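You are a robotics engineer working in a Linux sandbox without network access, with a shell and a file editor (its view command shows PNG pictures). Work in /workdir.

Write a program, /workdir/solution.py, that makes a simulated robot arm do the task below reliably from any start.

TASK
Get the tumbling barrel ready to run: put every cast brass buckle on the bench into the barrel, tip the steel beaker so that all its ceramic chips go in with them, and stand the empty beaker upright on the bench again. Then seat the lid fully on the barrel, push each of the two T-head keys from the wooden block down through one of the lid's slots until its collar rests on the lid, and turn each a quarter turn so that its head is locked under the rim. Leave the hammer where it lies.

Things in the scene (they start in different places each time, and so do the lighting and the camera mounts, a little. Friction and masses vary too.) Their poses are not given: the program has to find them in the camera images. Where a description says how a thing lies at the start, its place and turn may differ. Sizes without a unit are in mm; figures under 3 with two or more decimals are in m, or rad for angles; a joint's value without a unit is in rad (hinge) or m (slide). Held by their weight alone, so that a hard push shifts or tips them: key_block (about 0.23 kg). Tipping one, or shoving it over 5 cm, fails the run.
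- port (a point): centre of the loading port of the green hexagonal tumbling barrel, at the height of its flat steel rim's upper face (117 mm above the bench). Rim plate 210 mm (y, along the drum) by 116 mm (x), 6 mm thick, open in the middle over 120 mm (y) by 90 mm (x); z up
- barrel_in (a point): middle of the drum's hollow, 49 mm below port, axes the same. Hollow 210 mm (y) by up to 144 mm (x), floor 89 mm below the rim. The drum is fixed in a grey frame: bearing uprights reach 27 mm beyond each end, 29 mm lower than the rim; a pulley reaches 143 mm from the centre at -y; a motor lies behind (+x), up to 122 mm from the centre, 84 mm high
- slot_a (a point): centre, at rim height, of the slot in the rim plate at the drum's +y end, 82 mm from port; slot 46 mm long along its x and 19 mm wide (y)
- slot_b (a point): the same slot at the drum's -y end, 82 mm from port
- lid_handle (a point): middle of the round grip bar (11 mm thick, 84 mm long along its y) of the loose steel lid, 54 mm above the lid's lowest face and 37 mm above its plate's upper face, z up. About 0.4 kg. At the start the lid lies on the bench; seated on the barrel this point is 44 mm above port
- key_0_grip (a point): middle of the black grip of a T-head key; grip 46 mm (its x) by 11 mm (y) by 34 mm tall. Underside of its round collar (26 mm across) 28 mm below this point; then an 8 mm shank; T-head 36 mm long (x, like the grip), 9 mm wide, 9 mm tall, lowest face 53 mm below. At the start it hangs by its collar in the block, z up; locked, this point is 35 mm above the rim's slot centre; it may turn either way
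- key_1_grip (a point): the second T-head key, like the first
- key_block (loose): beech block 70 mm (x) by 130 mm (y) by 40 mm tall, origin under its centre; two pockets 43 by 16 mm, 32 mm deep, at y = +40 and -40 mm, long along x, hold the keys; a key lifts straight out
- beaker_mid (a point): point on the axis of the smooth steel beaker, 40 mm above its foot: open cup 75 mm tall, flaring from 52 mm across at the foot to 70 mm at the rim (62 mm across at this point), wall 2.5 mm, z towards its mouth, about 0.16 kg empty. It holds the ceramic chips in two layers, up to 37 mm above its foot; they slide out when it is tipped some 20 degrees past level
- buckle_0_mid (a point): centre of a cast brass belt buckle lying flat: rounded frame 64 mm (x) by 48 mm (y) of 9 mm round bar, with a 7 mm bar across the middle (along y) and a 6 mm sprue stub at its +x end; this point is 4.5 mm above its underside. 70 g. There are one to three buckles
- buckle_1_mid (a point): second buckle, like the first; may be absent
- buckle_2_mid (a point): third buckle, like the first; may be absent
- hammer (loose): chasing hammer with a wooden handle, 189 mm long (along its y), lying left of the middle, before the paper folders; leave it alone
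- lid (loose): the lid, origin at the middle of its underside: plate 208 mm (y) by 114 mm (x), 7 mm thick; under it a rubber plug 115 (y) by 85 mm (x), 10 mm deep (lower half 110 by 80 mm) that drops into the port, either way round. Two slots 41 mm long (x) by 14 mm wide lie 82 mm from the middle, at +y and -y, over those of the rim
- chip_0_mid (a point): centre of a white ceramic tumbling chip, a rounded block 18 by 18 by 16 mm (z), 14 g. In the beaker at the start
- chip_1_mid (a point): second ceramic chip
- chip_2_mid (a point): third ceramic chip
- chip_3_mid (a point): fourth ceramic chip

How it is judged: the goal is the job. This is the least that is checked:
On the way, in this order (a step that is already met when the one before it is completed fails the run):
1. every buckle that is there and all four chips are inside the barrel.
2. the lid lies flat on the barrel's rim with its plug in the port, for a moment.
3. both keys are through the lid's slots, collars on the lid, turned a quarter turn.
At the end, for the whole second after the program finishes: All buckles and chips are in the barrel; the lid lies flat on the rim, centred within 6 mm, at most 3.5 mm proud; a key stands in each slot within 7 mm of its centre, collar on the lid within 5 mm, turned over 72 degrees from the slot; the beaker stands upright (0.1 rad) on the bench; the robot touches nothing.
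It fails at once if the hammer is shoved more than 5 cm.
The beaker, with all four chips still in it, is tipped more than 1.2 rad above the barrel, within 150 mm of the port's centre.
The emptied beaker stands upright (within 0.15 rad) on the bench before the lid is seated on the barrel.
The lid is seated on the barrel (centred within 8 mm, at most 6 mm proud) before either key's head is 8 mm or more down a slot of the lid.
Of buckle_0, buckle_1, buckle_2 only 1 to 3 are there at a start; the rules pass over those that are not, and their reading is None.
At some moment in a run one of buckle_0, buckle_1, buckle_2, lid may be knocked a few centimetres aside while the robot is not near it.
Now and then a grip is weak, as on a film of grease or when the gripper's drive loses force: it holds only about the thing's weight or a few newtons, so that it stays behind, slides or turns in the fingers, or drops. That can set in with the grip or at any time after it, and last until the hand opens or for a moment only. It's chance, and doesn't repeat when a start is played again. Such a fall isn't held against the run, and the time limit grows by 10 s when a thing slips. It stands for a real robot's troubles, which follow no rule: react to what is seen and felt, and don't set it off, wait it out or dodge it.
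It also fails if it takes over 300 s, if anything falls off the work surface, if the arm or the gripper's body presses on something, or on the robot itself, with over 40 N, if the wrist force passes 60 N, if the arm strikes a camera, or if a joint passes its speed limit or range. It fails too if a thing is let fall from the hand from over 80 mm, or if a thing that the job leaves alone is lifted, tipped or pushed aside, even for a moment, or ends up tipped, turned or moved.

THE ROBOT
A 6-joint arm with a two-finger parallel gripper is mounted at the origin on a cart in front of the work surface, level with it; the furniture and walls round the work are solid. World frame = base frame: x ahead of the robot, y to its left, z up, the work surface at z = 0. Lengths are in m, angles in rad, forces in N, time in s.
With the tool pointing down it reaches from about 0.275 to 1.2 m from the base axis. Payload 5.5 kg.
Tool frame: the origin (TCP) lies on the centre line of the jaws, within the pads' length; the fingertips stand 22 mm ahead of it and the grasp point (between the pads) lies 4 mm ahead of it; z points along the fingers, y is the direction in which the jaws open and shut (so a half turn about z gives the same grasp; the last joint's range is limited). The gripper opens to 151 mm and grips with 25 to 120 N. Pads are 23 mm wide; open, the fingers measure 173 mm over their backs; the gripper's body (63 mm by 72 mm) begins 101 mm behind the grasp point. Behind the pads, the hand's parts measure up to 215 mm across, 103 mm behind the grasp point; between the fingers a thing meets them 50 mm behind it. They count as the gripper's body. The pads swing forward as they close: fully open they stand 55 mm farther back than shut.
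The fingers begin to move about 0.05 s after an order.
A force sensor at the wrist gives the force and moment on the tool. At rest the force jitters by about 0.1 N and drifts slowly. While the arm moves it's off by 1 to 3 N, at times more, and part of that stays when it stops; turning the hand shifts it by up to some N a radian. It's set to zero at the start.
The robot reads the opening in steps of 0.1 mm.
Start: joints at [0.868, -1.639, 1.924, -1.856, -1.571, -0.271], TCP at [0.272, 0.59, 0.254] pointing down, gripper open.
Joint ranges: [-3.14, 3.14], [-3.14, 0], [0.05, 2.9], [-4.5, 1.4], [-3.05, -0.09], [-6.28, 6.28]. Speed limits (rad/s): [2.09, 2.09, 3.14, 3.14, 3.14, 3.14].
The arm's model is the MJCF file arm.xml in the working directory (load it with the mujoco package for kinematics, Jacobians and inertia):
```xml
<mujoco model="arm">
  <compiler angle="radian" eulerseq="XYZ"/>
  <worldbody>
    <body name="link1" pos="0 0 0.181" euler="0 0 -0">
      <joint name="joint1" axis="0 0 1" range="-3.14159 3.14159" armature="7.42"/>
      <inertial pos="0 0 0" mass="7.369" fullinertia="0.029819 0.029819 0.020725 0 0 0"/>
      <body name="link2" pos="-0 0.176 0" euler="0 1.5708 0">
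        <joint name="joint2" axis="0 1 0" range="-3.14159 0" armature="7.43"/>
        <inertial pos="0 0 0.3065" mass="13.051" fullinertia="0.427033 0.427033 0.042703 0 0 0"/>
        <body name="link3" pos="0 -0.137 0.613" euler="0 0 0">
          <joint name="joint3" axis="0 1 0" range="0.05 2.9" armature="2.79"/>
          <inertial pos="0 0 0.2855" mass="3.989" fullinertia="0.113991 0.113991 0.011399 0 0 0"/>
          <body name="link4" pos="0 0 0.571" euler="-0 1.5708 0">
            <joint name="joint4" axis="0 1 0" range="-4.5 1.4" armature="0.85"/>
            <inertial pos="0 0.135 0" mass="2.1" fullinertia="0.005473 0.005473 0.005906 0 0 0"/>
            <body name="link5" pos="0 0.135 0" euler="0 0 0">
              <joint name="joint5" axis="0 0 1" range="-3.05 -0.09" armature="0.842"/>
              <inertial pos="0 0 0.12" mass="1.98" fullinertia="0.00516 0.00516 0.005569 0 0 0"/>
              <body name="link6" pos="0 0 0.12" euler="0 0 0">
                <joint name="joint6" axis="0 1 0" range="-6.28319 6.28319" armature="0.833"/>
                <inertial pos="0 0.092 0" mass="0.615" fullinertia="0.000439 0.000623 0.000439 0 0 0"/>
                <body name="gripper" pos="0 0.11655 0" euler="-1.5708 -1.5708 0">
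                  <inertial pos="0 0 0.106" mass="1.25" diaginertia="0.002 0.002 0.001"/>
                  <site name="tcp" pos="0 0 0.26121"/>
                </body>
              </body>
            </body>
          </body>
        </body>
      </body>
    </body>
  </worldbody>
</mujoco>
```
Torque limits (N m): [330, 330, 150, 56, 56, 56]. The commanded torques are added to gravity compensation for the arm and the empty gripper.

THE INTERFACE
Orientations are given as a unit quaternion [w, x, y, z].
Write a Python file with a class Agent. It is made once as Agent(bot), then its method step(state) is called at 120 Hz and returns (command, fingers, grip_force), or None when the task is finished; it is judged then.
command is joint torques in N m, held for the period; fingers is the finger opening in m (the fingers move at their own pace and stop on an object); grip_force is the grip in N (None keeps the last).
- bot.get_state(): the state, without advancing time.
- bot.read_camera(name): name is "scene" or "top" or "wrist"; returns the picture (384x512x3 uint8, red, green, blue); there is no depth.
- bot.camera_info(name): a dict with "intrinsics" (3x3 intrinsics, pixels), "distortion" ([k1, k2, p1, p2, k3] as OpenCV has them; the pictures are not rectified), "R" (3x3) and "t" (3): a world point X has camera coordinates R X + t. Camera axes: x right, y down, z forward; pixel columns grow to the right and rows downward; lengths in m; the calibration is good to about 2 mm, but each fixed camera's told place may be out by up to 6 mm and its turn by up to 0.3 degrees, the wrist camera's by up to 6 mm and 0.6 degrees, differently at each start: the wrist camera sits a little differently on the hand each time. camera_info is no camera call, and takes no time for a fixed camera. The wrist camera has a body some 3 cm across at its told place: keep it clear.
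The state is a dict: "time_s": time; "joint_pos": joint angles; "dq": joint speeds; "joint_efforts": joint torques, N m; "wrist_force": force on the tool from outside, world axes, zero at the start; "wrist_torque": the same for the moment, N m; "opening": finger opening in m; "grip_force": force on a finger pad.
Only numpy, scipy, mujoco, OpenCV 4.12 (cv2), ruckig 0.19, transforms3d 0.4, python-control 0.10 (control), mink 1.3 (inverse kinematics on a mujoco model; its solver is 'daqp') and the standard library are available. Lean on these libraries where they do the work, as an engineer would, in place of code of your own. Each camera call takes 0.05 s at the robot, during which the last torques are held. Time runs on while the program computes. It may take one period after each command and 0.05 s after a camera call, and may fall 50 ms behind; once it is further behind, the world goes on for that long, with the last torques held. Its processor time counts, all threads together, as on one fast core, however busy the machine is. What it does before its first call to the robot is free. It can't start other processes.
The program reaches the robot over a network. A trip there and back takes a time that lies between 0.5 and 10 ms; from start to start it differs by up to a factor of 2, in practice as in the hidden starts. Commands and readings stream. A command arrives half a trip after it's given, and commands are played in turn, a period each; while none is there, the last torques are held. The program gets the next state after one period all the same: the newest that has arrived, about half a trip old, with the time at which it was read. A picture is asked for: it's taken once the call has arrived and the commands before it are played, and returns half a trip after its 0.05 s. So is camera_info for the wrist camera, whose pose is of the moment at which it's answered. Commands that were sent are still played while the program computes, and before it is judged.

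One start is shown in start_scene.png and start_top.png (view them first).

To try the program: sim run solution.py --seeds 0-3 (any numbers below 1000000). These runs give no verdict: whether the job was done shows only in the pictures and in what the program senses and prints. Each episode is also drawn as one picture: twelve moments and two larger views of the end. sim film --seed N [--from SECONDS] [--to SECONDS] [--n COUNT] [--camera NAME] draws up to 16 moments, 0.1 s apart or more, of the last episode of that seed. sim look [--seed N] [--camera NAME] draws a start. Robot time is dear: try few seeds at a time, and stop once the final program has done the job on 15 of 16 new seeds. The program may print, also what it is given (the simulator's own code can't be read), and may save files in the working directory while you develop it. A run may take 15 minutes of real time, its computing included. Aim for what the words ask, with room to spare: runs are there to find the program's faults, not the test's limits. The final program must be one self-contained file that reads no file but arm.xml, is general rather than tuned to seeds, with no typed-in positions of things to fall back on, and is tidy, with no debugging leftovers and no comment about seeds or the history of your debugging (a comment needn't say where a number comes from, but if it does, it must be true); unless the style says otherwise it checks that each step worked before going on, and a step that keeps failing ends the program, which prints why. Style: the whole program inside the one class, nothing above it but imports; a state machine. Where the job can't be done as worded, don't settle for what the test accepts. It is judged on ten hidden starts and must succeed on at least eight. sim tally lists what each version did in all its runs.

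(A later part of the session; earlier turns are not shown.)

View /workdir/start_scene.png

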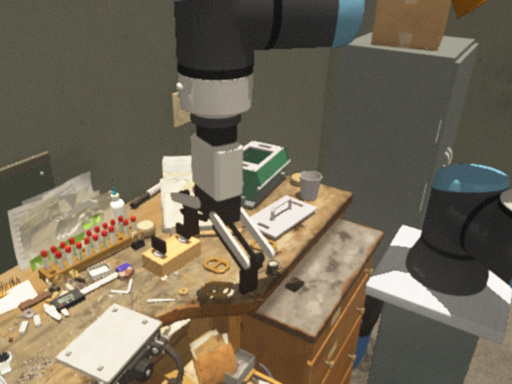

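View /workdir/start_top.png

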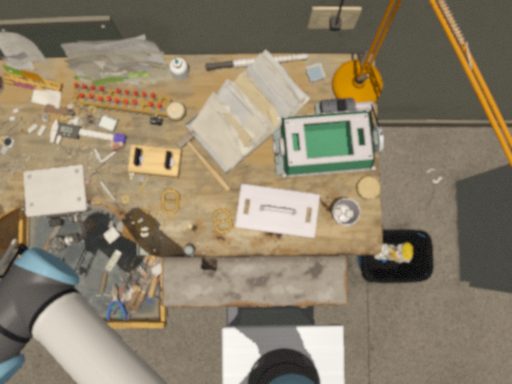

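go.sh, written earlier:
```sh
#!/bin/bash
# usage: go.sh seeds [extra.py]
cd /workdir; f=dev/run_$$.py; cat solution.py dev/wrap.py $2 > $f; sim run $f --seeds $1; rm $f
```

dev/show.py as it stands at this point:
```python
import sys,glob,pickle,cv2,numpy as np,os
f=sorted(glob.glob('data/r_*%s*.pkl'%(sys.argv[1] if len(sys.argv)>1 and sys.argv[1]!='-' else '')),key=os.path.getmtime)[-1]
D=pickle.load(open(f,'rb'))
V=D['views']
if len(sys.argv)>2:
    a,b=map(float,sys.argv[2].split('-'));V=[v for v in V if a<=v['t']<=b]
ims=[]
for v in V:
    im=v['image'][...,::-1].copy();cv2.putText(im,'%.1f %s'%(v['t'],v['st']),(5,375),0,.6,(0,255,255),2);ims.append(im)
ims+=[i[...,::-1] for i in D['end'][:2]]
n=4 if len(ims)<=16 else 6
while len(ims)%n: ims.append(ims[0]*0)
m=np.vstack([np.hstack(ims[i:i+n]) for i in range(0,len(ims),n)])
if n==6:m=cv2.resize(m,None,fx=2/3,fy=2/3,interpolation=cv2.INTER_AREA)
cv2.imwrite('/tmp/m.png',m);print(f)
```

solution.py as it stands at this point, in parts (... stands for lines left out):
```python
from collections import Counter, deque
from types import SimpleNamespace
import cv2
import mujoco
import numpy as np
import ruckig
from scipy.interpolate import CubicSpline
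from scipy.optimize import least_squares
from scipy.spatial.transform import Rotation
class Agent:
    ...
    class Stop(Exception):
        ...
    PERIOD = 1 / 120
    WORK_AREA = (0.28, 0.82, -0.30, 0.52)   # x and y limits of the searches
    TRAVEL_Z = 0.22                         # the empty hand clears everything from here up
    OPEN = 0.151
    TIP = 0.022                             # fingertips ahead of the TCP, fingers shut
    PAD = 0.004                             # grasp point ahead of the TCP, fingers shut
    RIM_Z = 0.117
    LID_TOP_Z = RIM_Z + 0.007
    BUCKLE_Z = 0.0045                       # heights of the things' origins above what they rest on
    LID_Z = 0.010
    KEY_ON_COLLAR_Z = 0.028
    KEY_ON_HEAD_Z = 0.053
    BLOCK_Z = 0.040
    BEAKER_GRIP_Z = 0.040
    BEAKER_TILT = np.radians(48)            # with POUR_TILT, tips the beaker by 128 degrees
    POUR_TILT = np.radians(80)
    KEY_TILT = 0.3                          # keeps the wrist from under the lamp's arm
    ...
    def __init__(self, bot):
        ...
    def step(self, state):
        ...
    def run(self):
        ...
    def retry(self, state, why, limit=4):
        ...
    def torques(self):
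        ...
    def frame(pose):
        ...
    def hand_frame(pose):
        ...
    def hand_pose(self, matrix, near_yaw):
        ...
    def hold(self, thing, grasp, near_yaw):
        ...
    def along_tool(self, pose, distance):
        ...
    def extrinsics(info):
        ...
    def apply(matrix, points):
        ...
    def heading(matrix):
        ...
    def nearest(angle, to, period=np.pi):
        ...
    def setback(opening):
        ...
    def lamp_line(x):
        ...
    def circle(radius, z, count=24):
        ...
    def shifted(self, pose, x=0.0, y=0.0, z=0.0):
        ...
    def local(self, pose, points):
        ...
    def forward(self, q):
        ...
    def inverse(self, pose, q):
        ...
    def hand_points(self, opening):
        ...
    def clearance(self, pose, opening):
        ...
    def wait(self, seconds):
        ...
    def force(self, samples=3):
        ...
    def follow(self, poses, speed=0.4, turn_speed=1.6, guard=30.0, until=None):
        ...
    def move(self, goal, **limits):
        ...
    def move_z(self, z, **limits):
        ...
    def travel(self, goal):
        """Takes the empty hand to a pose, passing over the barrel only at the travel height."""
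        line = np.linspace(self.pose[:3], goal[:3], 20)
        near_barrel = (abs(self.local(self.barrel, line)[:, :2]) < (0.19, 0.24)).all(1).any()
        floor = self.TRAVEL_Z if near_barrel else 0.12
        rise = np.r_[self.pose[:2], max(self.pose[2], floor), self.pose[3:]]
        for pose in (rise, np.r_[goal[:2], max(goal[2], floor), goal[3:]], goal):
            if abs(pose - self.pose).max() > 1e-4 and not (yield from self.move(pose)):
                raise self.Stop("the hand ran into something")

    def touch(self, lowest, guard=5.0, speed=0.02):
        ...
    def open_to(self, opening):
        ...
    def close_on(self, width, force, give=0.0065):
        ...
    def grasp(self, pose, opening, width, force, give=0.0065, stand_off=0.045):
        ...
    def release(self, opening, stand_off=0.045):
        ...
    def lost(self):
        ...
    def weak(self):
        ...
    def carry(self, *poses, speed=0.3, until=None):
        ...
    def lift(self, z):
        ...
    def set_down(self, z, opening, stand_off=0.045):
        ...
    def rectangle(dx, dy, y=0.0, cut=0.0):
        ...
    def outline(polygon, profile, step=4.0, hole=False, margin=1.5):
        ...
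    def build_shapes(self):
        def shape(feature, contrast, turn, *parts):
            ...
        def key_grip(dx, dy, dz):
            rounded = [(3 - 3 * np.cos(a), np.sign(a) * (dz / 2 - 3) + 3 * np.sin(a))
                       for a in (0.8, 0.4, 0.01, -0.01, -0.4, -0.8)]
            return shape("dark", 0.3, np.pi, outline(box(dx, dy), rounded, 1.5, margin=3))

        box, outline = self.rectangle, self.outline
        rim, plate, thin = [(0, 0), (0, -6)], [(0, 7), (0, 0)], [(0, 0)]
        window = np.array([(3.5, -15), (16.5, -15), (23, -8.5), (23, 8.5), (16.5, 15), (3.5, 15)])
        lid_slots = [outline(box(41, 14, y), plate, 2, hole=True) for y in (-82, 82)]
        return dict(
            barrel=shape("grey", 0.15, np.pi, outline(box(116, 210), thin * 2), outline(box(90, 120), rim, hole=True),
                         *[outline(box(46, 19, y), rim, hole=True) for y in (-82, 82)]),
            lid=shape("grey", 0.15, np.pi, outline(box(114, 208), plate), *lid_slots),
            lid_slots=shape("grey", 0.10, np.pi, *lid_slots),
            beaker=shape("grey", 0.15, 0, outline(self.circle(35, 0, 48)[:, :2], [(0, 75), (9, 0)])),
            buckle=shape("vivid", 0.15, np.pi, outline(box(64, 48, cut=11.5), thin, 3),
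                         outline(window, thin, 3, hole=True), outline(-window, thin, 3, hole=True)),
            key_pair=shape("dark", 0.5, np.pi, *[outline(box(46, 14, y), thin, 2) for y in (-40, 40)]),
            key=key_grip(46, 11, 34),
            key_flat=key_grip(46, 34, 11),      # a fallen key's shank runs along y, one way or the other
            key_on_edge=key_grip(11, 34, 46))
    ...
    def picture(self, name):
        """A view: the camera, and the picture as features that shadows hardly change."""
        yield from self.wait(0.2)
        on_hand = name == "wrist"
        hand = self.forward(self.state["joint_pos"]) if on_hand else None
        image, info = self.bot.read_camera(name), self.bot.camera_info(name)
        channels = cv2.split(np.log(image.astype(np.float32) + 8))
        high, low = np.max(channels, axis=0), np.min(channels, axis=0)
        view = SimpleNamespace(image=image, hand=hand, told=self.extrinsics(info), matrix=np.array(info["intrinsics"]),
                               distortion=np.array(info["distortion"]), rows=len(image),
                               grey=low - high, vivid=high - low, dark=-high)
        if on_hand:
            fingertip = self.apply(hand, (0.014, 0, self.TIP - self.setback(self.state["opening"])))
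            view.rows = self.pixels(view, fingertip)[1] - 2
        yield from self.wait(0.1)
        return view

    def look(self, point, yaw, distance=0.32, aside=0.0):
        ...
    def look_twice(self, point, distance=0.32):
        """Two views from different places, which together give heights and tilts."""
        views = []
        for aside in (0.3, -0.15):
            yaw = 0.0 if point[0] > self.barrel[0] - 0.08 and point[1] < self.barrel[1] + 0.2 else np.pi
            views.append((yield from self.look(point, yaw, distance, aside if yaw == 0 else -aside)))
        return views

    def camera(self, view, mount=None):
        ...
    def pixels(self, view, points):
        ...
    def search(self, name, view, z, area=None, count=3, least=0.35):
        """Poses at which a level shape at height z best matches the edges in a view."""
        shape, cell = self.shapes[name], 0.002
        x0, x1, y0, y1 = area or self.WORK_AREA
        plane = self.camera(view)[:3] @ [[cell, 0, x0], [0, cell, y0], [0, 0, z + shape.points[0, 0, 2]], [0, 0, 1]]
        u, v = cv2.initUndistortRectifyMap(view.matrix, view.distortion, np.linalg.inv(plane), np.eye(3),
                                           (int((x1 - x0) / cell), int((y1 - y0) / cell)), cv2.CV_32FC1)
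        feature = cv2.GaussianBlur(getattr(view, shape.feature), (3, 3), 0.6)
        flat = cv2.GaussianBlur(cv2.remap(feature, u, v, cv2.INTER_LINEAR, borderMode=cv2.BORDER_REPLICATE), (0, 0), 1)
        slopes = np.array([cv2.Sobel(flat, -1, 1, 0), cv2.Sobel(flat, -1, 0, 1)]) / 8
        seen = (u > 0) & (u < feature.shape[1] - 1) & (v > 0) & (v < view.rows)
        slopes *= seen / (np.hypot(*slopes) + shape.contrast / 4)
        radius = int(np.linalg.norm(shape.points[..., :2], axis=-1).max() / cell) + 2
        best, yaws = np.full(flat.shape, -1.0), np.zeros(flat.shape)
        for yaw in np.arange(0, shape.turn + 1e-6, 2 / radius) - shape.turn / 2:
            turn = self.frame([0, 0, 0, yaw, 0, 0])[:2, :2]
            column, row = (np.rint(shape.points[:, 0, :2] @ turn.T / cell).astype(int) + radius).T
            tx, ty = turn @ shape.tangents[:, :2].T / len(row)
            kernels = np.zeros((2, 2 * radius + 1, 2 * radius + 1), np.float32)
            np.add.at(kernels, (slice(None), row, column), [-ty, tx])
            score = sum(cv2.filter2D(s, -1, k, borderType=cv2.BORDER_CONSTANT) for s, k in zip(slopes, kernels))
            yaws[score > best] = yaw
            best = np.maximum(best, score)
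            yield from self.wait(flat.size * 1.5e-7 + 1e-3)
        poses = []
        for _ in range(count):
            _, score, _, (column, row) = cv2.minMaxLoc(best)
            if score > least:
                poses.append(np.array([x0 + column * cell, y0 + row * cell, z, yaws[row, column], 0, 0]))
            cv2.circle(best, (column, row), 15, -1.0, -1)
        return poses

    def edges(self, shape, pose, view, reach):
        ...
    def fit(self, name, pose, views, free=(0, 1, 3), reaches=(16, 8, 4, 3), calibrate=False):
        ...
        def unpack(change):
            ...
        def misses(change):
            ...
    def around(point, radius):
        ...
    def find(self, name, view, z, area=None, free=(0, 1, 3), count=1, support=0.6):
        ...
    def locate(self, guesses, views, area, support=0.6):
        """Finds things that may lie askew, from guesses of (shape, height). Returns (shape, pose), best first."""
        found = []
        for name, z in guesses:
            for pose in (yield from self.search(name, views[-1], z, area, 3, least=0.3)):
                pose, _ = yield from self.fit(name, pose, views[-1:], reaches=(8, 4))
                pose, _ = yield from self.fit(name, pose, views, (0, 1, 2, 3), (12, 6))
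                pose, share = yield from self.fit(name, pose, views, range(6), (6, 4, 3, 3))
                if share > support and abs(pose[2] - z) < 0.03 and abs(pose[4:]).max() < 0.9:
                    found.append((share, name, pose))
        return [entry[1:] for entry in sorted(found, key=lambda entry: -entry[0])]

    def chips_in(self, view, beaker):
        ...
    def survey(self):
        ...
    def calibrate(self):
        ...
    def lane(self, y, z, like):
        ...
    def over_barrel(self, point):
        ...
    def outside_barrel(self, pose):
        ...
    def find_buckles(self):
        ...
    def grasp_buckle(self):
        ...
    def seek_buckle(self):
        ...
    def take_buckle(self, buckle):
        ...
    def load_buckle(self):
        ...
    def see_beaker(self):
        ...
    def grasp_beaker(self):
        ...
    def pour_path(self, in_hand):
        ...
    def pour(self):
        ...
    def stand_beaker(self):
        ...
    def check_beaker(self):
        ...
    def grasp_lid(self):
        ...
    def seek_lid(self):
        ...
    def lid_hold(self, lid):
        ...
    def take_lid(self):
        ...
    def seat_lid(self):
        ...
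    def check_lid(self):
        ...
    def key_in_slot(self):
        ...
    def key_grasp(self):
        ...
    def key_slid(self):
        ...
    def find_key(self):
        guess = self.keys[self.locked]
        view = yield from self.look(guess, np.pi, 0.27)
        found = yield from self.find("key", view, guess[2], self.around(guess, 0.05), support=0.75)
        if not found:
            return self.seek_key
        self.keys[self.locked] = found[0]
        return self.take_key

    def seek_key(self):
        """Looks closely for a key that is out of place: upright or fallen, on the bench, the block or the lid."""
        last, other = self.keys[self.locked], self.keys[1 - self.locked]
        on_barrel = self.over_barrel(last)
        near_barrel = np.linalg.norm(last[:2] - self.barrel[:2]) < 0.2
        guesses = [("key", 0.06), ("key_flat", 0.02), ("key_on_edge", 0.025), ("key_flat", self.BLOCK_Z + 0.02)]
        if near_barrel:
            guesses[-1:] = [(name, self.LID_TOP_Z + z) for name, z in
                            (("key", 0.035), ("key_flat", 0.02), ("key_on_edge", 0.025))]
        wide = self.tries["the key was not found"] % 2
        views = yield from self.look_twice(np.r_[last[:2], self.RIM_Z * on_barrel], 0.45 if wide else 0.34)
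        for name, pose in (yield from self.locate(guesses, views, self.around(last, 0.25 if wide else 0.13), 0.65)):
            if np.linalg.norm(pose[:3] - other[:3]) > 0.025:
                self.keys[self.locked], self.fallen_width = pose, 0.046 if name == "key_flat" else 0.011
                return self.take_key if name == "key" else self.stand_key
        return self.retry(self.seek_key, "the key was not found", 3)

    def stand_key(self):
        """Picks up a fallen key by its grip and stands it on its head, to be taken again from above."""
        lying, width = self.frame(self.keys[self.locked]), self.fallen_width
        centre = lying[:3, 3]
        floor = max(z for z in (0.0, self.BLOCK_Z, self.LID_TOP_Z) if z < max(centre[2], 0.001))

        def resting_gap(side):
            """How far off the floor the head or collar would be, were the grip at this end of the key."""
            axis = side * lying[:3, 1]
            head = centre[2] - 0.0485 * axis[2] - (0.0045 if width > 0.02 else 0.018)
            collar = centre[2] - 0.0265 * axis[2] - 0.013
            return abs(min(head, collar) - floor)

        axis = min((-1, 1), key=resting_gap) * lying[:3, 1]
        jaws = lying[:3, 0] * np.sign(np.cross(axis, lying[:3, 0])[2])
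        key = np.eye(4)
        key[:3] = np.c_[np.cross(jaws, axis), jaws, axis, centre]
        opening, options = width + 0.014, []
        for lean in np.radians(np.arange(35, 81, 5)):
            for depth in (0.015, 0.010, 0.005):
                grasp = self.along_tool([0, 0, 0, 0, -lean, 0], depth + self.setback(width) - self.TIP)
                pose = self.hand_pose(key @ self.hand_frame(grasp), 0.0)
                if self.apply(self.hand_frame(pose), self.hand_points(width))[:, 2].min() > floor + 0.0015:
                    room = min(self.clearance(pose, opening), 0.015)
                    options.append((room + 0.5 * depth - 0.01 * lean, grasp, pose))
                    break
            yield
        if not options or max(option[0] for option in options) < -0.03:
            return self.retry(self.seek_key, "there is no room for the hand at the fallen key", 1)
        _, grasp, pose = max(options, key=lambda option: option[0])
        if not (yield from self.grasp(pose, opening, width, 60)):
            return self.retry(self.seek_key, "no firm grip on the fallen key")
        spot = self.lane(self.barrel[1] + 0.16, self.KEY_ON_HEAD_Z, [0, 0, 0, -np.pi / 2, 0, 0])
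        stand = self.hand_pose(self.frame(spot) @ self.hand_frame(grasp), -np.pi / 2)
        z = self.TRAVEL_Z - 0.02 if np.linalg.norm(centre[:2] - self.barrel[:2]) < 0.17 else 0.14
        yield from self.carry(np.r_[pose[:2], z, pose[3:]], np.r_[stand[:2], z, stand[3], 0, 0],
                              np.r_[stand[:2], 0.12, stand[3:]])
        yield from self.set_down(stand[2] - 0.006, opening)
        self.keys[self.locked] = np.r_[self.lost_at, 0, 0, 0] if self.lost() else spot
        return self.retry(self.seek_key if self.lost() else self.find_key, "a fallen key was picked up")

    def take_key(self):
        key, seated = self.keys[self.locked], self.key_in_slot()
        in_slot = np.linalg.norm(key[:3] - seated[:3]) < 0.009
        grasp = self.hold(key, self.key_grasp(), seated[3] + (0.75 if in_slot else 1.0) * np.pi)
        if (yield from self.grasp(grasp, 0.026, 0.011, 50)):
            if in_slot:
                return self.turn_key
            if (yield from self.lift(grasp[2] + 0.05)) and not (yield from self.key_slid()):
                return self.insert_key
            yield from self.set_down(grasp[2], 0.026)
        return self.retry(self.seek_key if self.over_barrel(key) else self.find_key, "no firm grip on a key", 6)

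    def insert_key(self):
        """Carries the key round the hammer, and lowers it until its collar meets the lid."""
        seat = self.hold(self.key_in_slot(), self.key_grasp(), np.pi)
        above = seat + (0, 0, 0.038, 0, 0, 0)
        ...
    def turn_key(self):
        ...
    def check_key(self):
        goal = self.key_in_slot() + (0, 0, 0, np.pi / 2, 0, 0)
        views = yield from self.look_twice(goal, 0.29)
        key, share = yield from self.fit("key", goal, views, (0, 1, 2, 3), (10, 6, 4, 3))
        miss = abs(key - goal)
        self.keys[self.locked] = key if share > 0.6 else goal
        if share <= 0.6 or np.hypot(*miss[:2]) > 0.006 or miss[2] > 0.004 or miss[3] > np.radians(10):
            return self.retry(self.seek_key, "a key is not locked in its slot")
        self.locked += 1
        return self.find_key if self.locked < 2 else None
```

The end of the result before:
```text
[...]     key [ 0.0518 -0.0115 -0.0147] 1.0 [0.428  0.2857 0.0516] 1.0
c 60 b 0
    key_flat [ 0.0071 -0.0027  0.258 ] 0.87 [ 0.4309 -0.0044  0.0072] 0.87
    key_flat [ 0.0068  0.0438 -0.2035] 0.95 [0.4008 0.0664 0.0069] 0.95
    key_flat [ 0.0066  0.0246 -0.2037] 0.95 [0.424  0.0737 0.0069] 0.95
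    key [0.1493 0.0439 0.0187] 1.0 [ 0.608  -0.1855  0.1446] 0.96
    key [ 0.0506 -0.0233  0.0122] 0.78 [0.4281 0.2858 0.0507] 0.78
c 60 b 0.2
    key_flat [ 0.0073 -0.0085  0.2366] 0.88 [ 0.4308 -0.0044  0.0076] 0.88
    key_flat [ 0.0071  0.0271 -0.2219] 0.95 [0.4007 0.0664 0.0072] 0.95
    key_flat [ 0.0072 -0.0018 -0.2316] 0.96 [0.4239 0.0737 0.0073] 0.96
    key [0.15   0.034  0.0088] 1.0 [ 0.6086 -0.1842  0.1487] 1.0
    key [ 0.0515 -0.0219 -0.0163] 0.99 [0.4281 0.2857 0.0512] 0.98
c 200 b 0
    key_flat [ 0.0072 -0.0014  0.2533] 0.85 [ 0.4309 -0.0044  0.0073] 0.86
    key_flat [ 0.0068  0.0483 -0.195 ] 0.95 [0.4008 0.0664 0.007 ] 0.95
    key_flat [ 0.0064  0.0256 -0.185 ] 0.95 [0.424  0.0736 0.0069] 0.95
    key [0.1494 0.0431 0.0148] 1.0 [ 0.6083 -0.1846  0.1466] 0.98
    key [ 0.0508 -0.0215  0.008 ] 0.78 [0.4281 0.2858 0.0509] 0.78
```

```bash
cd /workdir; python - <<'E'
exec(open('/workdir/dev/off.py').read())
src=open('/workdir/solution.py').read()
for r,b in [(3,.45),(4,0),(4,.2),(4,.35),(5,0),(5,.2)]:
  ns={};exec(src.replace("(3 - 3 * np.cos(a), np.sign(a) * (dz / 2 - 3) + 3 * np.sin(a))","(%f+R - R * np.cos(a), np.sign(a) * (dz / 2 - R-%f) + R * np.sin(a))".replace('R',str(r))%(b,b)).replace('margin=3)','margin=%f)'%min(r,4)),ns)
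  print('r',r,'b',b)
  for tag,name,p,st in [('090816_8330','key_flat',[0.4309,-0.0044,0.007,0.198,-0.0014,0.2645],'seek_key'),('090816_8333','key_flat',[0.4008,0.0664,0.0069,0.7219,0.0284,-0.2489],'seek_key'),('090816_8332','key_flat',[0.424,0.0737,0.0069,0.1568,0.0141,-0.2547],'seek_key'),('090816_8324','key',[0.6088,-0.1843,0.152,1.6729,0,0],'check_key'),('090816_8324','key',[0.4282,0.2859,0.053,0.095,0,0],'seek_key')]:
    A,V,D=load(tag);A.__class__=ns['Agent'];A.shapes=A.build_shapes()
    vs=[v for v in V if v.st==st][:2]
    r1=run(A.fit(name,p,vs,range(6),(6,4,3,3)));r2=run(A.fit(name,p,vs,range(4),(10,6,4,3)))
    print('   ',name,r1[0][[2,4,5]],round(r1[1],2),r2[0][:3],round(r2[1],2))
E
```

```text
r 3 b 0.45
    key_flat [ 0.0076 -0.0094  0.1752] 0.88 [ 0.4307 -0.0043  0.0087] 0.83
    key_flat [ 0.0075 -0.0159 -0.1606] 0.95 [0.4005 0.0664 0.0081] 0.95
    key_flat [ 0.0074 -0.0164 -0.169 ] 0.95 [0.4237 0.0738 0.0083] 0.95
    key [ 0.152   0.0039 -0.0105] 1.0 [ 0.6094 -0.1833  0.1538] 1.0
    key [ 0.0521 -0.0002 -0.0124] 1.0 [0.428  0.2856 0.0521] 1.0
r 4 b 0
    key_flat [0.0071 0.0023 0.2006] 0.88 [ 0.4309 -0.0044  0.008 ] 0.89
    key_flat [ 0.0072  0.0161 -0.1941] 0.95 [0.4007 0.0664 0.0074] 0.95
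    key_flat [ 0.0071  0.0228 -0.1987] 0.95 [0.424  0.0737 0.0074] 0.95
    key [0.1503 0.0258 0.0129] 1.0 [ 0.6085 -0.1845  0.148 ] 1.0
    key [ 0.0517 -0.0229 -0.009 ] 1.0 [0.4282 0.2857 0.0515] 1.0
r 4 b 0.2
    key_flat [ 0.0073 -0.0057  0.1585] 0.88 [ 0.4308 -0.0044  0.0087] 0.83
    key_flat [ 0.0074 -0.0036 -0.1469] 0.95 [0.4005 0.0664 0.008 ] 0.95
    key_flat [ 0.0073 -0.0043 -0.1543] 0.95 [0.4238 0.0738 0.0082] 0.95
    key [ 0.152   0.0106 -0.0026] 1.0 [ 0.6091 -0.1836  0.1521] 1.0
    key [ 0.0521 -0.0039 -0.0102] 1.0 [0.428  0.2856 0.052 ] 1.0
r 4 b 0.35
    key_flat [ 0.0075 -0.0175  0.1293] 0.88 [ 0.4307 -0.0044  0.0092] 0.82
    key_flat [ 0.0078 -0.0143 -0.1289] 0.95 [0.4004 0.0665 0.0085] 0.88
    key_flat [ 0.0074 -0.0243 -0.128 ] 0.95 [0.4237 0.0739 0.0088] 0.88
    key [ 0.152  -0.0076 -0.0166] 1.0 [ 0.61   -0.1826  0.1575] 0.98
    key [ 0.0523  0.0034 -0.0081] 1.0 [0.428  0.2857 0.0522] 1.0
r 5 b 0
    key_flat [0.0072 0.0031 0.1392] 0.88 [ 0.4308 -0.0044  0.0087] 0.83
    key_flat [ 0.0075  0.0002 -0.131 ] 0.95 [0.4005 0.0665 0.0081] 0.95
    key_flat [ 0.0072  0.0106 -0.1288] 0.95 [0.4239 0.0738 0.0082] 0.91
    key [0.1513 0.0083 0.0007] 1.0 [ 0.609  -0.1839  0.1511] 1.0
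    key [ 0.0521 -0.008  -0.0073] 1.0 [0.4281 0.2857 0.0521] 1.0
r 5 b 0.2
    key_flat [ 0.0074 -0.0163  0.0974] 0.88 [ 0.4308 -0.0046  0.0093] 0.82
    key_flat [ 0.0079 -0.0106 -0.089 ] 0.95 [0.4004 0.0666 0.0089] 0.86
    key_flat [ 0.0075 -0.0209 -0.0941] 0.95 [0.4237 0.074  0.0091] 0.85
    key [ 0.1522 -0.0052 -0.0176] 1.0 [ 0.61   -0.1826  0.1575] 0.97
    key [ 0.0524  0.0029 -0.004 ] 1.0 [0.428  0.2857 0.0524] 1.0
```

```bash
cd /workdir; cat > dev/ed.py <<'E'
s=open('/workdir/solution.py').read()
def R(a,b):
    global s
    assert s.count(a)==1,(s.count(a),a)
    s=s.replace(a,b)
def B(a,b,new):
    global s
    i=s.index(a);j=s.index(b,i) if b else len(s)
    s=s[:i]+new+s[j:]
def W(): open('/workdir/solution.py','w').write(s)
E
python - <<'E'
exec(open('/workdir/dev/ed.py').read())
R("""[(3 - 3 * np.cos(a), np.sign(a) * (dz / 2 - 3) + 3 * np.sin(a))""","""[(4.15 - 4 * np.cos(a), np.sign(a) * (dz / 2 - 4.15) + 4 * np.sin(a))""")
R("rounded, 1.5, margin=3)","rounded, 1.5, margin=4)")
R("abs(pose[4:]).max() < 0.9","abs(pose[4:]).max() < 0.75")
R("or miss[2] > 0.004 or","or miss[2] > 0.008 or")
B("        for name, pose in (yield from self.locate(guesses, views, self.around(last","    def take_key(self)",'''        for name, pose in (yield from self.locate(guesses, views, self.around(last, 0.25 if wide else 0.13), 0.65)):
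            if np.linalg.norm(pose[:3] - other[:3]) > 0.025:
                resting = self.key_at_rest(name, pose)
                self.keys[self.locked], _ = yield from self.fit(name, resting, views, reaches=(4, 3))
                self.fallen_width = 0.046 if name == "key_flat" else 0.011
                return self.take_key if name == "key" else self.stand_key
        return self.retry(self.seek_key, "the key was not found", 3)

    def floor_under(self, point):
        return max(z for z in (0.0, self.BLOCK_Z, self.LID_TOP_Z) if z < max(point[2], 0.001))

    def key_at_rest(self, name, pose):
        """A key's measured height and tilt, made exact if they are near a way in which it can rest."""
        ways = dict(key=[(self.KEY_ON_COLLAR_Z, 0.0), (self.KEY_ON_HEAD_Z, 0.0)],
                    key_flat=[(0.008, 0.18), (0.008, -0.18)]).get(name, [])
        for height, roll in ways:
            resting = np.r_[pose[:2], self.floor_under(pose) + height, pose[3], 0.0, roll]
            if (abs(resting - pose)[[2, 4, 5]] < (0.005, 0.12, 0.12)).all():
                return resting
        return pose

    def fallen_key_frame(self):
        """The frame of the fallen key: z from its head to its grip, y across the grip, x downwards."""
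        lying = self.frame(self.keys[self.locked])
        centre, head_half = lying[:3, 3], 0.0045 if self.fallen_width > 0.02 else 0.018

        def gap_to_floor(axis):
            lowest = centre[2] - max(0.0485 * axis[2] + head_half, 0.0265 * axis[2] + 0.013)
            return abs(lowest - self.floor_under(centre))

        axis = min((lying[:3, 1], -lying[:3, 1]), key=gap_to_floor)
        across = lying[:3, 0] * np.sign(np.cross(axis, lying[:3, 0])[2])
        lying[:3, :3] = np.c_[np.cross(across, axis), across, axis]
        return lying

    def stand_key(self):
        """Picks up a fallen key by its grip and stands it on its head, to be taken again from above."""
        key, width = self.fallen_key_frame(), self.fallen_width
        opening, options = width + 0.014, []
        for lean in np.radians(np.arange(35, 86, 5)):
            for depth in (0.015, 0.010, 0.006, 0.004, 0.003):
                grasp = self.along_tool([0, 0, 0, 0, -lean, 0], depth + self.setback(width) - self.TIP)
                hand = key @ self.hand_frame(grasp)
                if self.apply(hand, self.hand_points(width))[:, 2].min() > self.floor_under(key[:3, 3]) + 0.0005:
                    pose = self.hand_pose(hand, 0.0)
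                    options.append((min(self.clearance(pose, opening), 0.01) + depth - 0.015 * lean, grasp, pose))
                    break
            yield
        score, grasp, pose = max(options, key=lambda option: option[0], default=(-np.inf, None, None))
        if score < -0.035:
            return self.retry(self.seek_key, "there is no room for the hand at the fallen key", 1)
        if not (yield from self.grasp(pose, opening, width, 60)):
            return self.retry(self.seek_key, "no firm grip on the fallen key")
        spot = self.lane(self.barrel[1] + 0.14, self.KEY_ON_HEAD_Z, [0, 0, 0, -np.pi / 2, 0, 0])
        stand = self.hand_pose(self.frame(spot) @ self.hand_frame(grasp), -np.pi / 2)
        z = 0.19 if np.linalg.norm(pose[:2] - self.barrel[:2]) < 0.19 else 0.13
        yield from self.carry(np.r_[pose[:2], z, pose[3:]], np.r_[stand[:2], z, stand[3], 0, 0],
                              np.r_[stand[:2], 0.11, stand[3:]])
        yield from self.set_down(stand[2] - 0.006, opening)
        self.keys[self.locked] = np.r_[self.lost_at, 0, 0, 0] if self.lost() else spot
        return self.retry(self.seek_key if self.lost() else self.find_key, "a fallen key was picked up")

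''')
W()
E
time dev/go.sh 20-23 dev/x_key.py
```

```text
seed 20: ran (67.78 s)
  peaks (forces smoothed over 0.04 s; joint_speed as a share of its limit): {'wrist_N': 8.05, 'joint_speed': 0.51}
  printed:
    39.4 s: a key dropped; going to seek_key
      located []
    45.8 s: the key was not found; going to seek_key
      located []
    52.9 s: the key was not found; going to seek_key
      located []
    59.1 s: the key was not found; going to seek_key
      located []
    STOPPED in seek_key the key was not found (4 times)
    id 091444_8330 survey@0 calibrate@6 grasp_lid@15 take_lid@19 seat_lid@24 check_lid@28 find_key@31 take_key@34 insert_key@38 seek_key@39 seek_key@46 seek_key@53 seek_key@59
seed 21: ran (61.93 s)
  peaks (forces smoothed over 0.04 s; joint_speed as a share of its limit): {'wrist_N': 10.09, 'joint_speed': 0.51}
  printed:
    39.5 s: a key dropped; going to seek_key
      located [('key_flat', array([ 0.4315,  0.1119,  0.0068, -0.4639,  0.0125,  0.1687]))]
    59.5 s: a fallen key was picked up; going to find_key
    STOPPED in find_key the pose [ 0.458  0.053  0.22  -0.224 -0.997  0.   ] is out of reach
    id 091444_8333 survey@0 calibrate@6 grasp_lid@15 take_lid@19 seat_lid@24 check_lid@28 find_key@31 take_key@34 insert_key@38 seek_key@40 stand_key@46 find_key@60
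seed 22: ran (71.08 s)
  peaks (forces smoothed over 0.04 s; joint_speed as a share of its limit): {'wrist_N': 13.2, 'joint_speed': 0.57}
  printed:
      located [('key', array([ 0.5901,  0.2857,  0.0668, -0.1156,  0.0026, -0.0088]))]
    46.3 s: a key dropped; going to seek_key
      located [('key_flat', array([ 0.4059,  0.0231,  0.0068, -0.095 ,  0.0012,  0.1484]))]
    68.7 s: a fallen key was picked up; going to find_key
    STOPPED in find_key the pose [ 0.444  0.075  0.22  -0.224 -0.997  0.   ] is out of reach
    id 091444_8324 survey@0 calibrate@6 grasp_lid@15 take_lid@19 seat_lid@24 check_lid@28 find_key@31 seek_key@34 take_key@41 insert_key@44 seek_key@46 stand_key@55 find_key@69
seed 23: ran (99.38 s)
  peaks (forces smoothed over 0.04 s; joint_speed as a share of its limit): {'wrist_N': 11.32, 'joint_speed': 0.58}
  printed:
    37.8 s: no firm grip on a key; going to find_key
    45.8 s: a key dropped; going to seek_key
      located [('key', array([ 0.4295,  0.0247,  0.052 ,  0.0709, -0.0048, -0.0076]))]
    78.2 s: a key dropped; going to seek_key
      located [('key_flat', array([ 0.4217,  0.2176,  0.0067,  0.042 , -0.005 ,  0.1747]))]
    97.0 s: a fallen key was picked up; going to find_key
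    STOPPED in find_key the pose [ 0.445  0.054  0.22  -0.224 -0.997  0.   ] is out of reach
    id 091444_8332 survey@0 calibrate@6 grasp_lid@15 take_lid@19 seat_lid@24 check_lid@28 find_key@31 take_key@34 find_key@38 take_key@39 insert_key@43 seek_key@46 take_key@55 insert_key@60 turn_key@63 check_key@67 find_key@69 take_key@73 insert_key@76 seek_key@78 stand_key@85 find_key@97
seed 20 drawn, picture: /workdir/pics/film_20_20.png
seed 21 drawn, picture: /workdir/pics/film_20_21.png
seed 22 drawn, picture: /workdir/pics/film_20_22.png
seed 23 drawn, picture: /workdir/pics/film_20_23.png
4 run

real	2m50.663s
user	0m0.037s
sys	0m0.004s
```

```bash
cd /workdir; python dev/show.py 091444_8330 39-54; cp /tmp/m.png /tmp/m2.png; python - <<'E'
exec(open('/workdir/dev/off.py').read())
A,V,D=load('091444_8324');v=[v for v in V if v.st=='find_key'][0];p=np.array([0.5901,0.2857,0.068,-0.1156,0,0])
g=run(A.search('key',v,.068,A.around(p,.05),3,0));print(g,[run(A.fit('key',q,[v],reaches=(6,4,3))) for q in g],run(A.fit('key',p,[v])))
cv2.imwrite('/tmp/m.png',np.hstack([cv2.resize(v.image[...,::-1],None,fx=1.5,fy=1.5)]+[cv2.resize(load(t)[2]['end'][2][...,::-1],None,fx=1.5,fy=1.5) for t in ('091444_8324','091444_8333')]))
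E
```

View /tmp/m2.png

View /tmp/m.png

```text
data/r_091444_8330.pkl
[array([ 0.5881,  0.2857,  0.068 , -0.1862,  0.    ,  0.    ]), array([ 0.6301,  0.2877,  0.068 , -1.5708,  0.    ,  0.    ]), array([ 0.5661,  0.2637,  0.068 , -0.0323,  0.    ,  0.    ])] [(array([ 0.5901,  0.2857,  0.068 , -0.1167,  0.    ,  0.    ]), np.float64(1.0)), (array([ 0.629 ,  0.304 ,  0.068 , -1.5679,  0.    ,  0.    ]), np.float64(0.46296296296296297)), (array([ 0.4673,  0.2695,  0.068 , -0.0863,  0.    ,  0.    ]), np.float64(0.0))] (array([ 0.5901,  0.2857,  0.068 , -0.1167,  0.    ,  0.    ]), np.float64(1.0))
```

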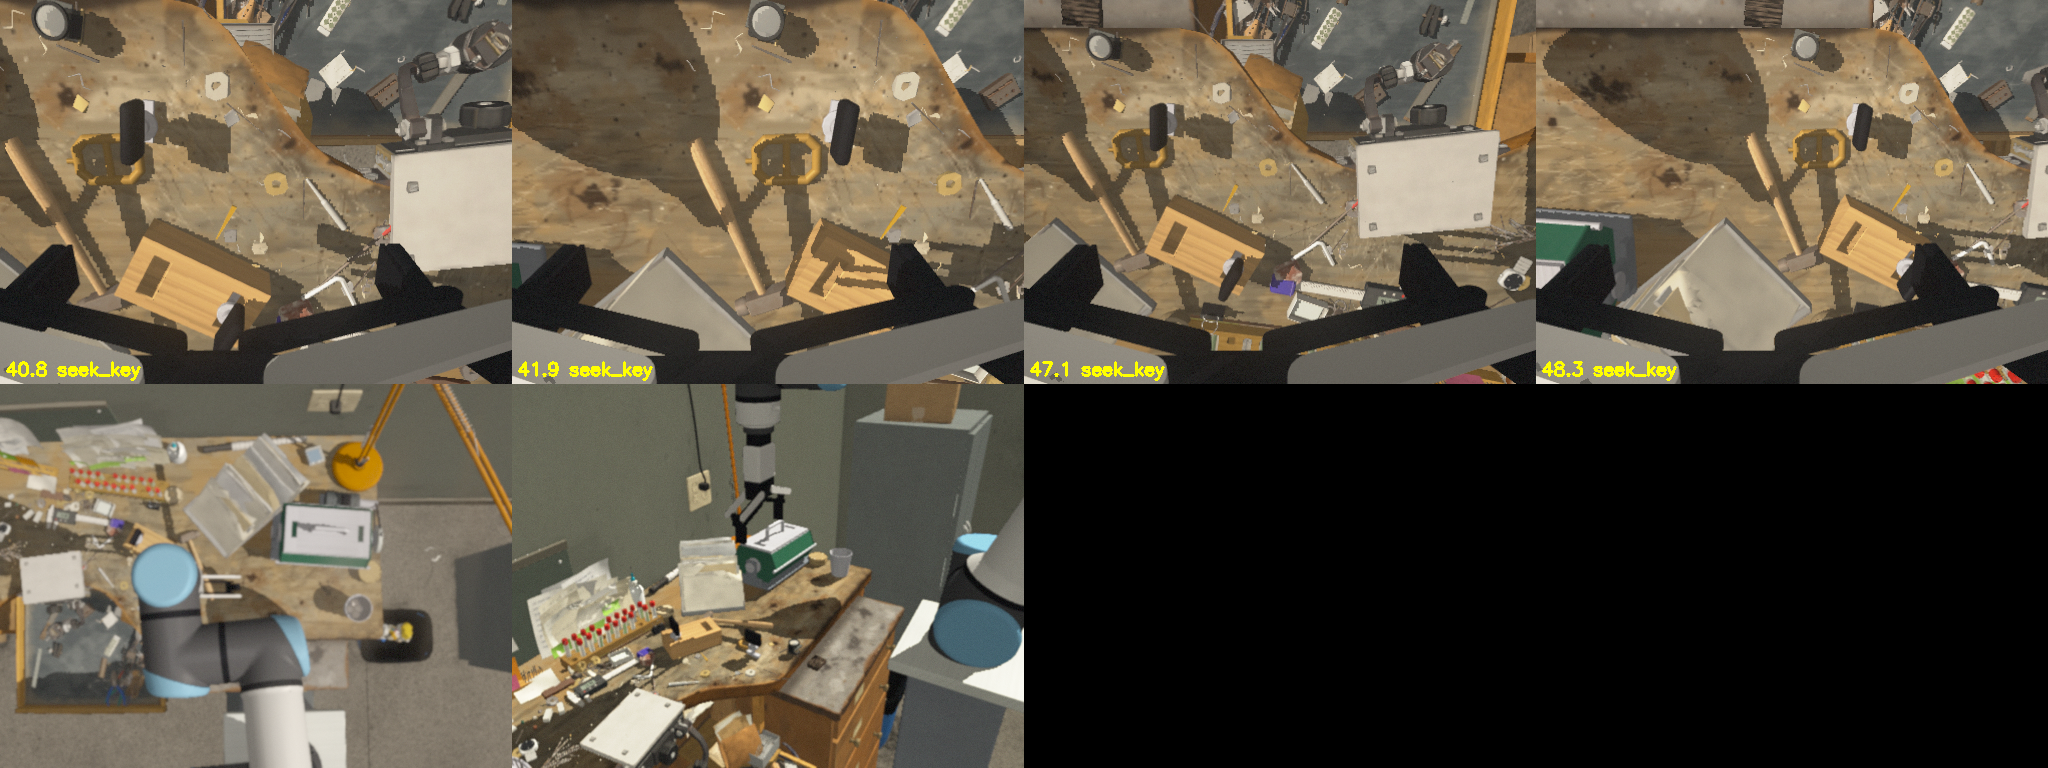

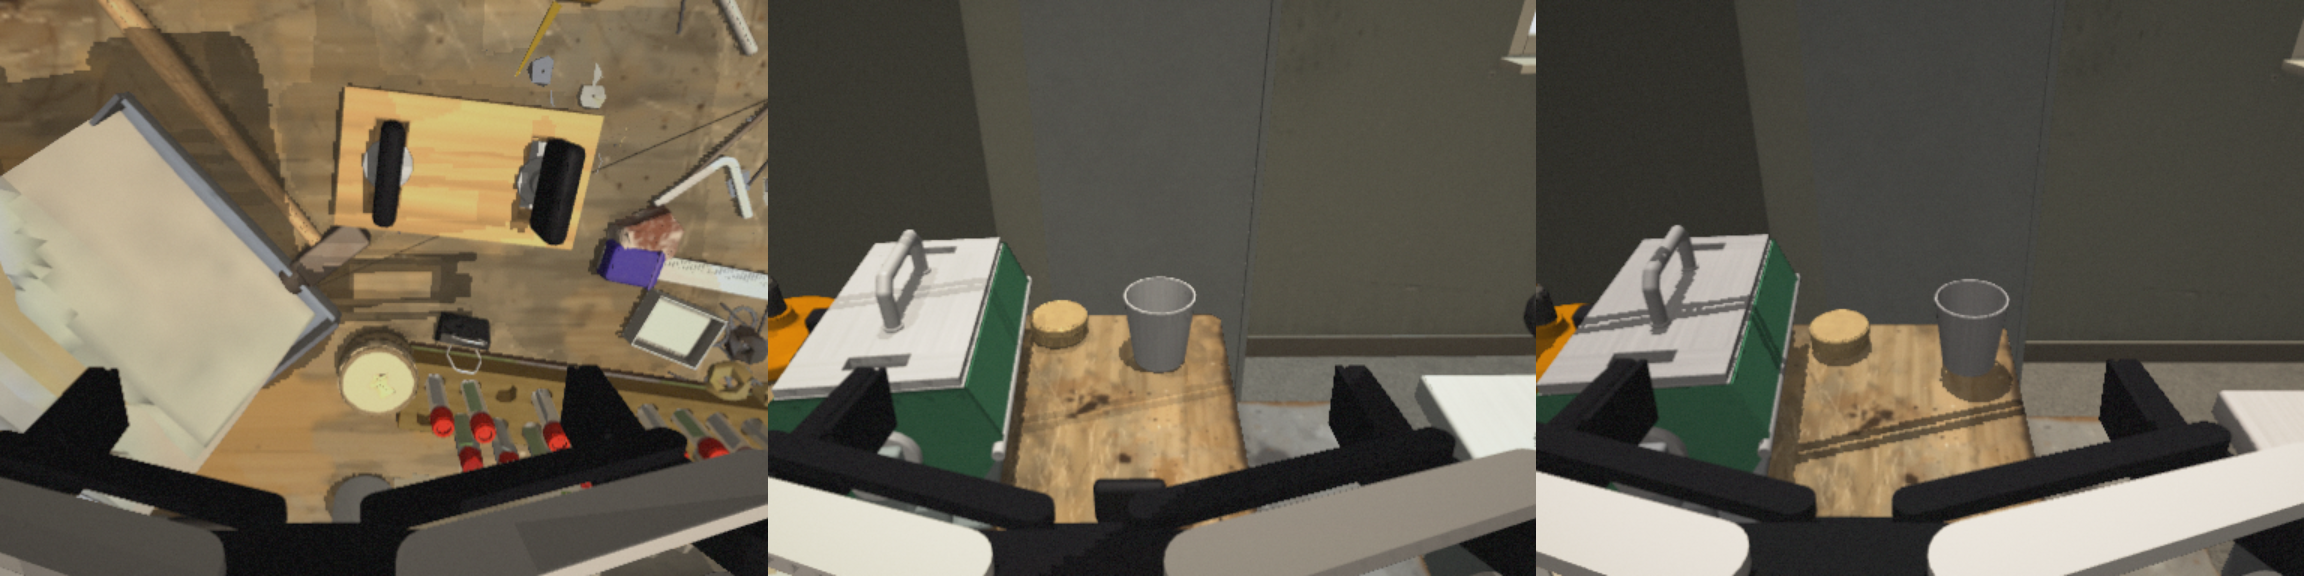

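```bash
cd /workdir; python - <<'E'
exec(open('/workdir/dev/ed.py').read())
R("grey=low - high, vivid=high - low, dark=-high)","grey=low - high, vivid=high - low, dark=-high, black=np.maximum(low - 2 * high, -4.8))")
R("""        feature = cv2.GaussianBlur(getattr(view, shape.feature), (3, 3), 0.6)""","""        feature = cv2.GaussianBlur(view.black if shape.feature == "dark" else getattr(view, shape.feature), (3, 3), 0.6)""")
R('''        """A view: the camera, and the picture as features that shadows hardly change."""''','''        """A view: the camera, and the picture as features. Shadows hardly change grey and vivid;
        black is flat except on dark colourless things, and dark places their edges best."""''')
R("""            for pose in (yield from self.search(name, views[-1], z, area, 3, least=0.3)):
                pose, _ = yield from self.fit(name, pose, views[-1:], reaches=(8, 4))
""","""            for pose in (yield from self.search(name, views[-1], z, area, 3, least=0.25)):
                pose, _ = yield from self.fit(name, pose, views[-1:], reaches=(10, 6, 4))
""")
R("for aside in (0.3, -0.15):","for aside in (0.4, 0.0):")
R("self.around(guess, 0.05), support=0.75)","self.around(guess, 0.055), count=2, support=0.75)")
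R("""        rise = np.r_[self.pose[:2], max(self.pose[2], floor), self.pose[3:]]
""","""        rise = self.pose.copy()
        rise[2], rise[4] = max(rise[2], floor), np.clip(rise[4], -0.4, 0.4)
""")
W()
E
sed -i 's/v.bright=h;/v.black=np.maximum(lo-2*h,-4.8);/' dev/off.py; python - <<'E'
exec(open('/workdir/dev/off.py').read())
for f in sorted(glob.glob('/workdir/data/r_09*')):
    tag=f[-15:-4];A,V,D=load(tag);A.shapes=A.build_shapes()
    sc=run(A.search('key_pair',V[0],.068,count=3,least=.3));print(tag,'pair',len(sc),sc[0][[0,1,3]])
    S=[v for v in V if v.st=='seek_key'][:4]
    for vs in zip(S[::2],S[1::2]):
        c=np.mean([np.linalg.inv(A.camera(v))[:2,3] for v in vs],0)
        g=[("key",.06),("key_flat",.02),("key_on_edge",.025),("key_flat",.06)] if vs[0].hand[1,3]>-.05 or vs[0].hand[0,3]<.55 else [("key",.159),("key_flat",.144)]
        print('   ',vs[0].t,[(n,p[[0,1,2,4,5]]) for n,p in run(A.locate(g,vs,A.around(c,.16),.65))])
for i in [1]+list(range(4,15)):
    im=cv2.imread(f'/workdir/pics/look_{i}.png')[...,::-1];l=np.log(im.astype(np.float32)+8);v=V[0];v.black=np.maximum(l.min(2)-2*l.max(2),-4.8)
    print([len(run(A.search('key_pair',v,.068,count=3,least=t))) for t in (.25,.35,.45,.55)],run(A.search('key_pair',v,.068,count=1))[0][:2])
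E
```

```text
090816_8324 pair 1 [ 0.594   0.322  -0.0893]
    40.9 [('key', array([ 0.428 ,  0.2856,  0.052 , -0.0085, -0.0108])), ('key_on_edge', array([ 0.4346,  0.2945,  0.0037,  0.0141, -0.5067]))]
    62.2167 [('key', array([ 0.6091, -0.1838,  0.1516, -0.0124, -0.0012]))]
090816_8330 pair 1 [ 0.588   0.33   -0.5338]
    42.4917 [('key_flat', array([ 0.4309, -0.0043,  0.0073, -0.0036,  0.1697]))]
    51.1 [('key_flat', array([ 0.431 , -0.0044,  0.0071, -0.0053,  0.1874]))]
090816_8332 pair 1 [ 0.566   0.328  -0.1634]
    42.5417 [('key_flat', array([ 0.4239,  0.0737,  0.0072,  0.0028, -0.1632]))]
    51.1667 [('key_flat', array([ 0.424 ,  0.0736,  0.0067, -0.0004, -0.1475]))]
Traceback (most recent call last):
  File "<stdin>", line 4, in <module>
IndexError: list index out of range
```

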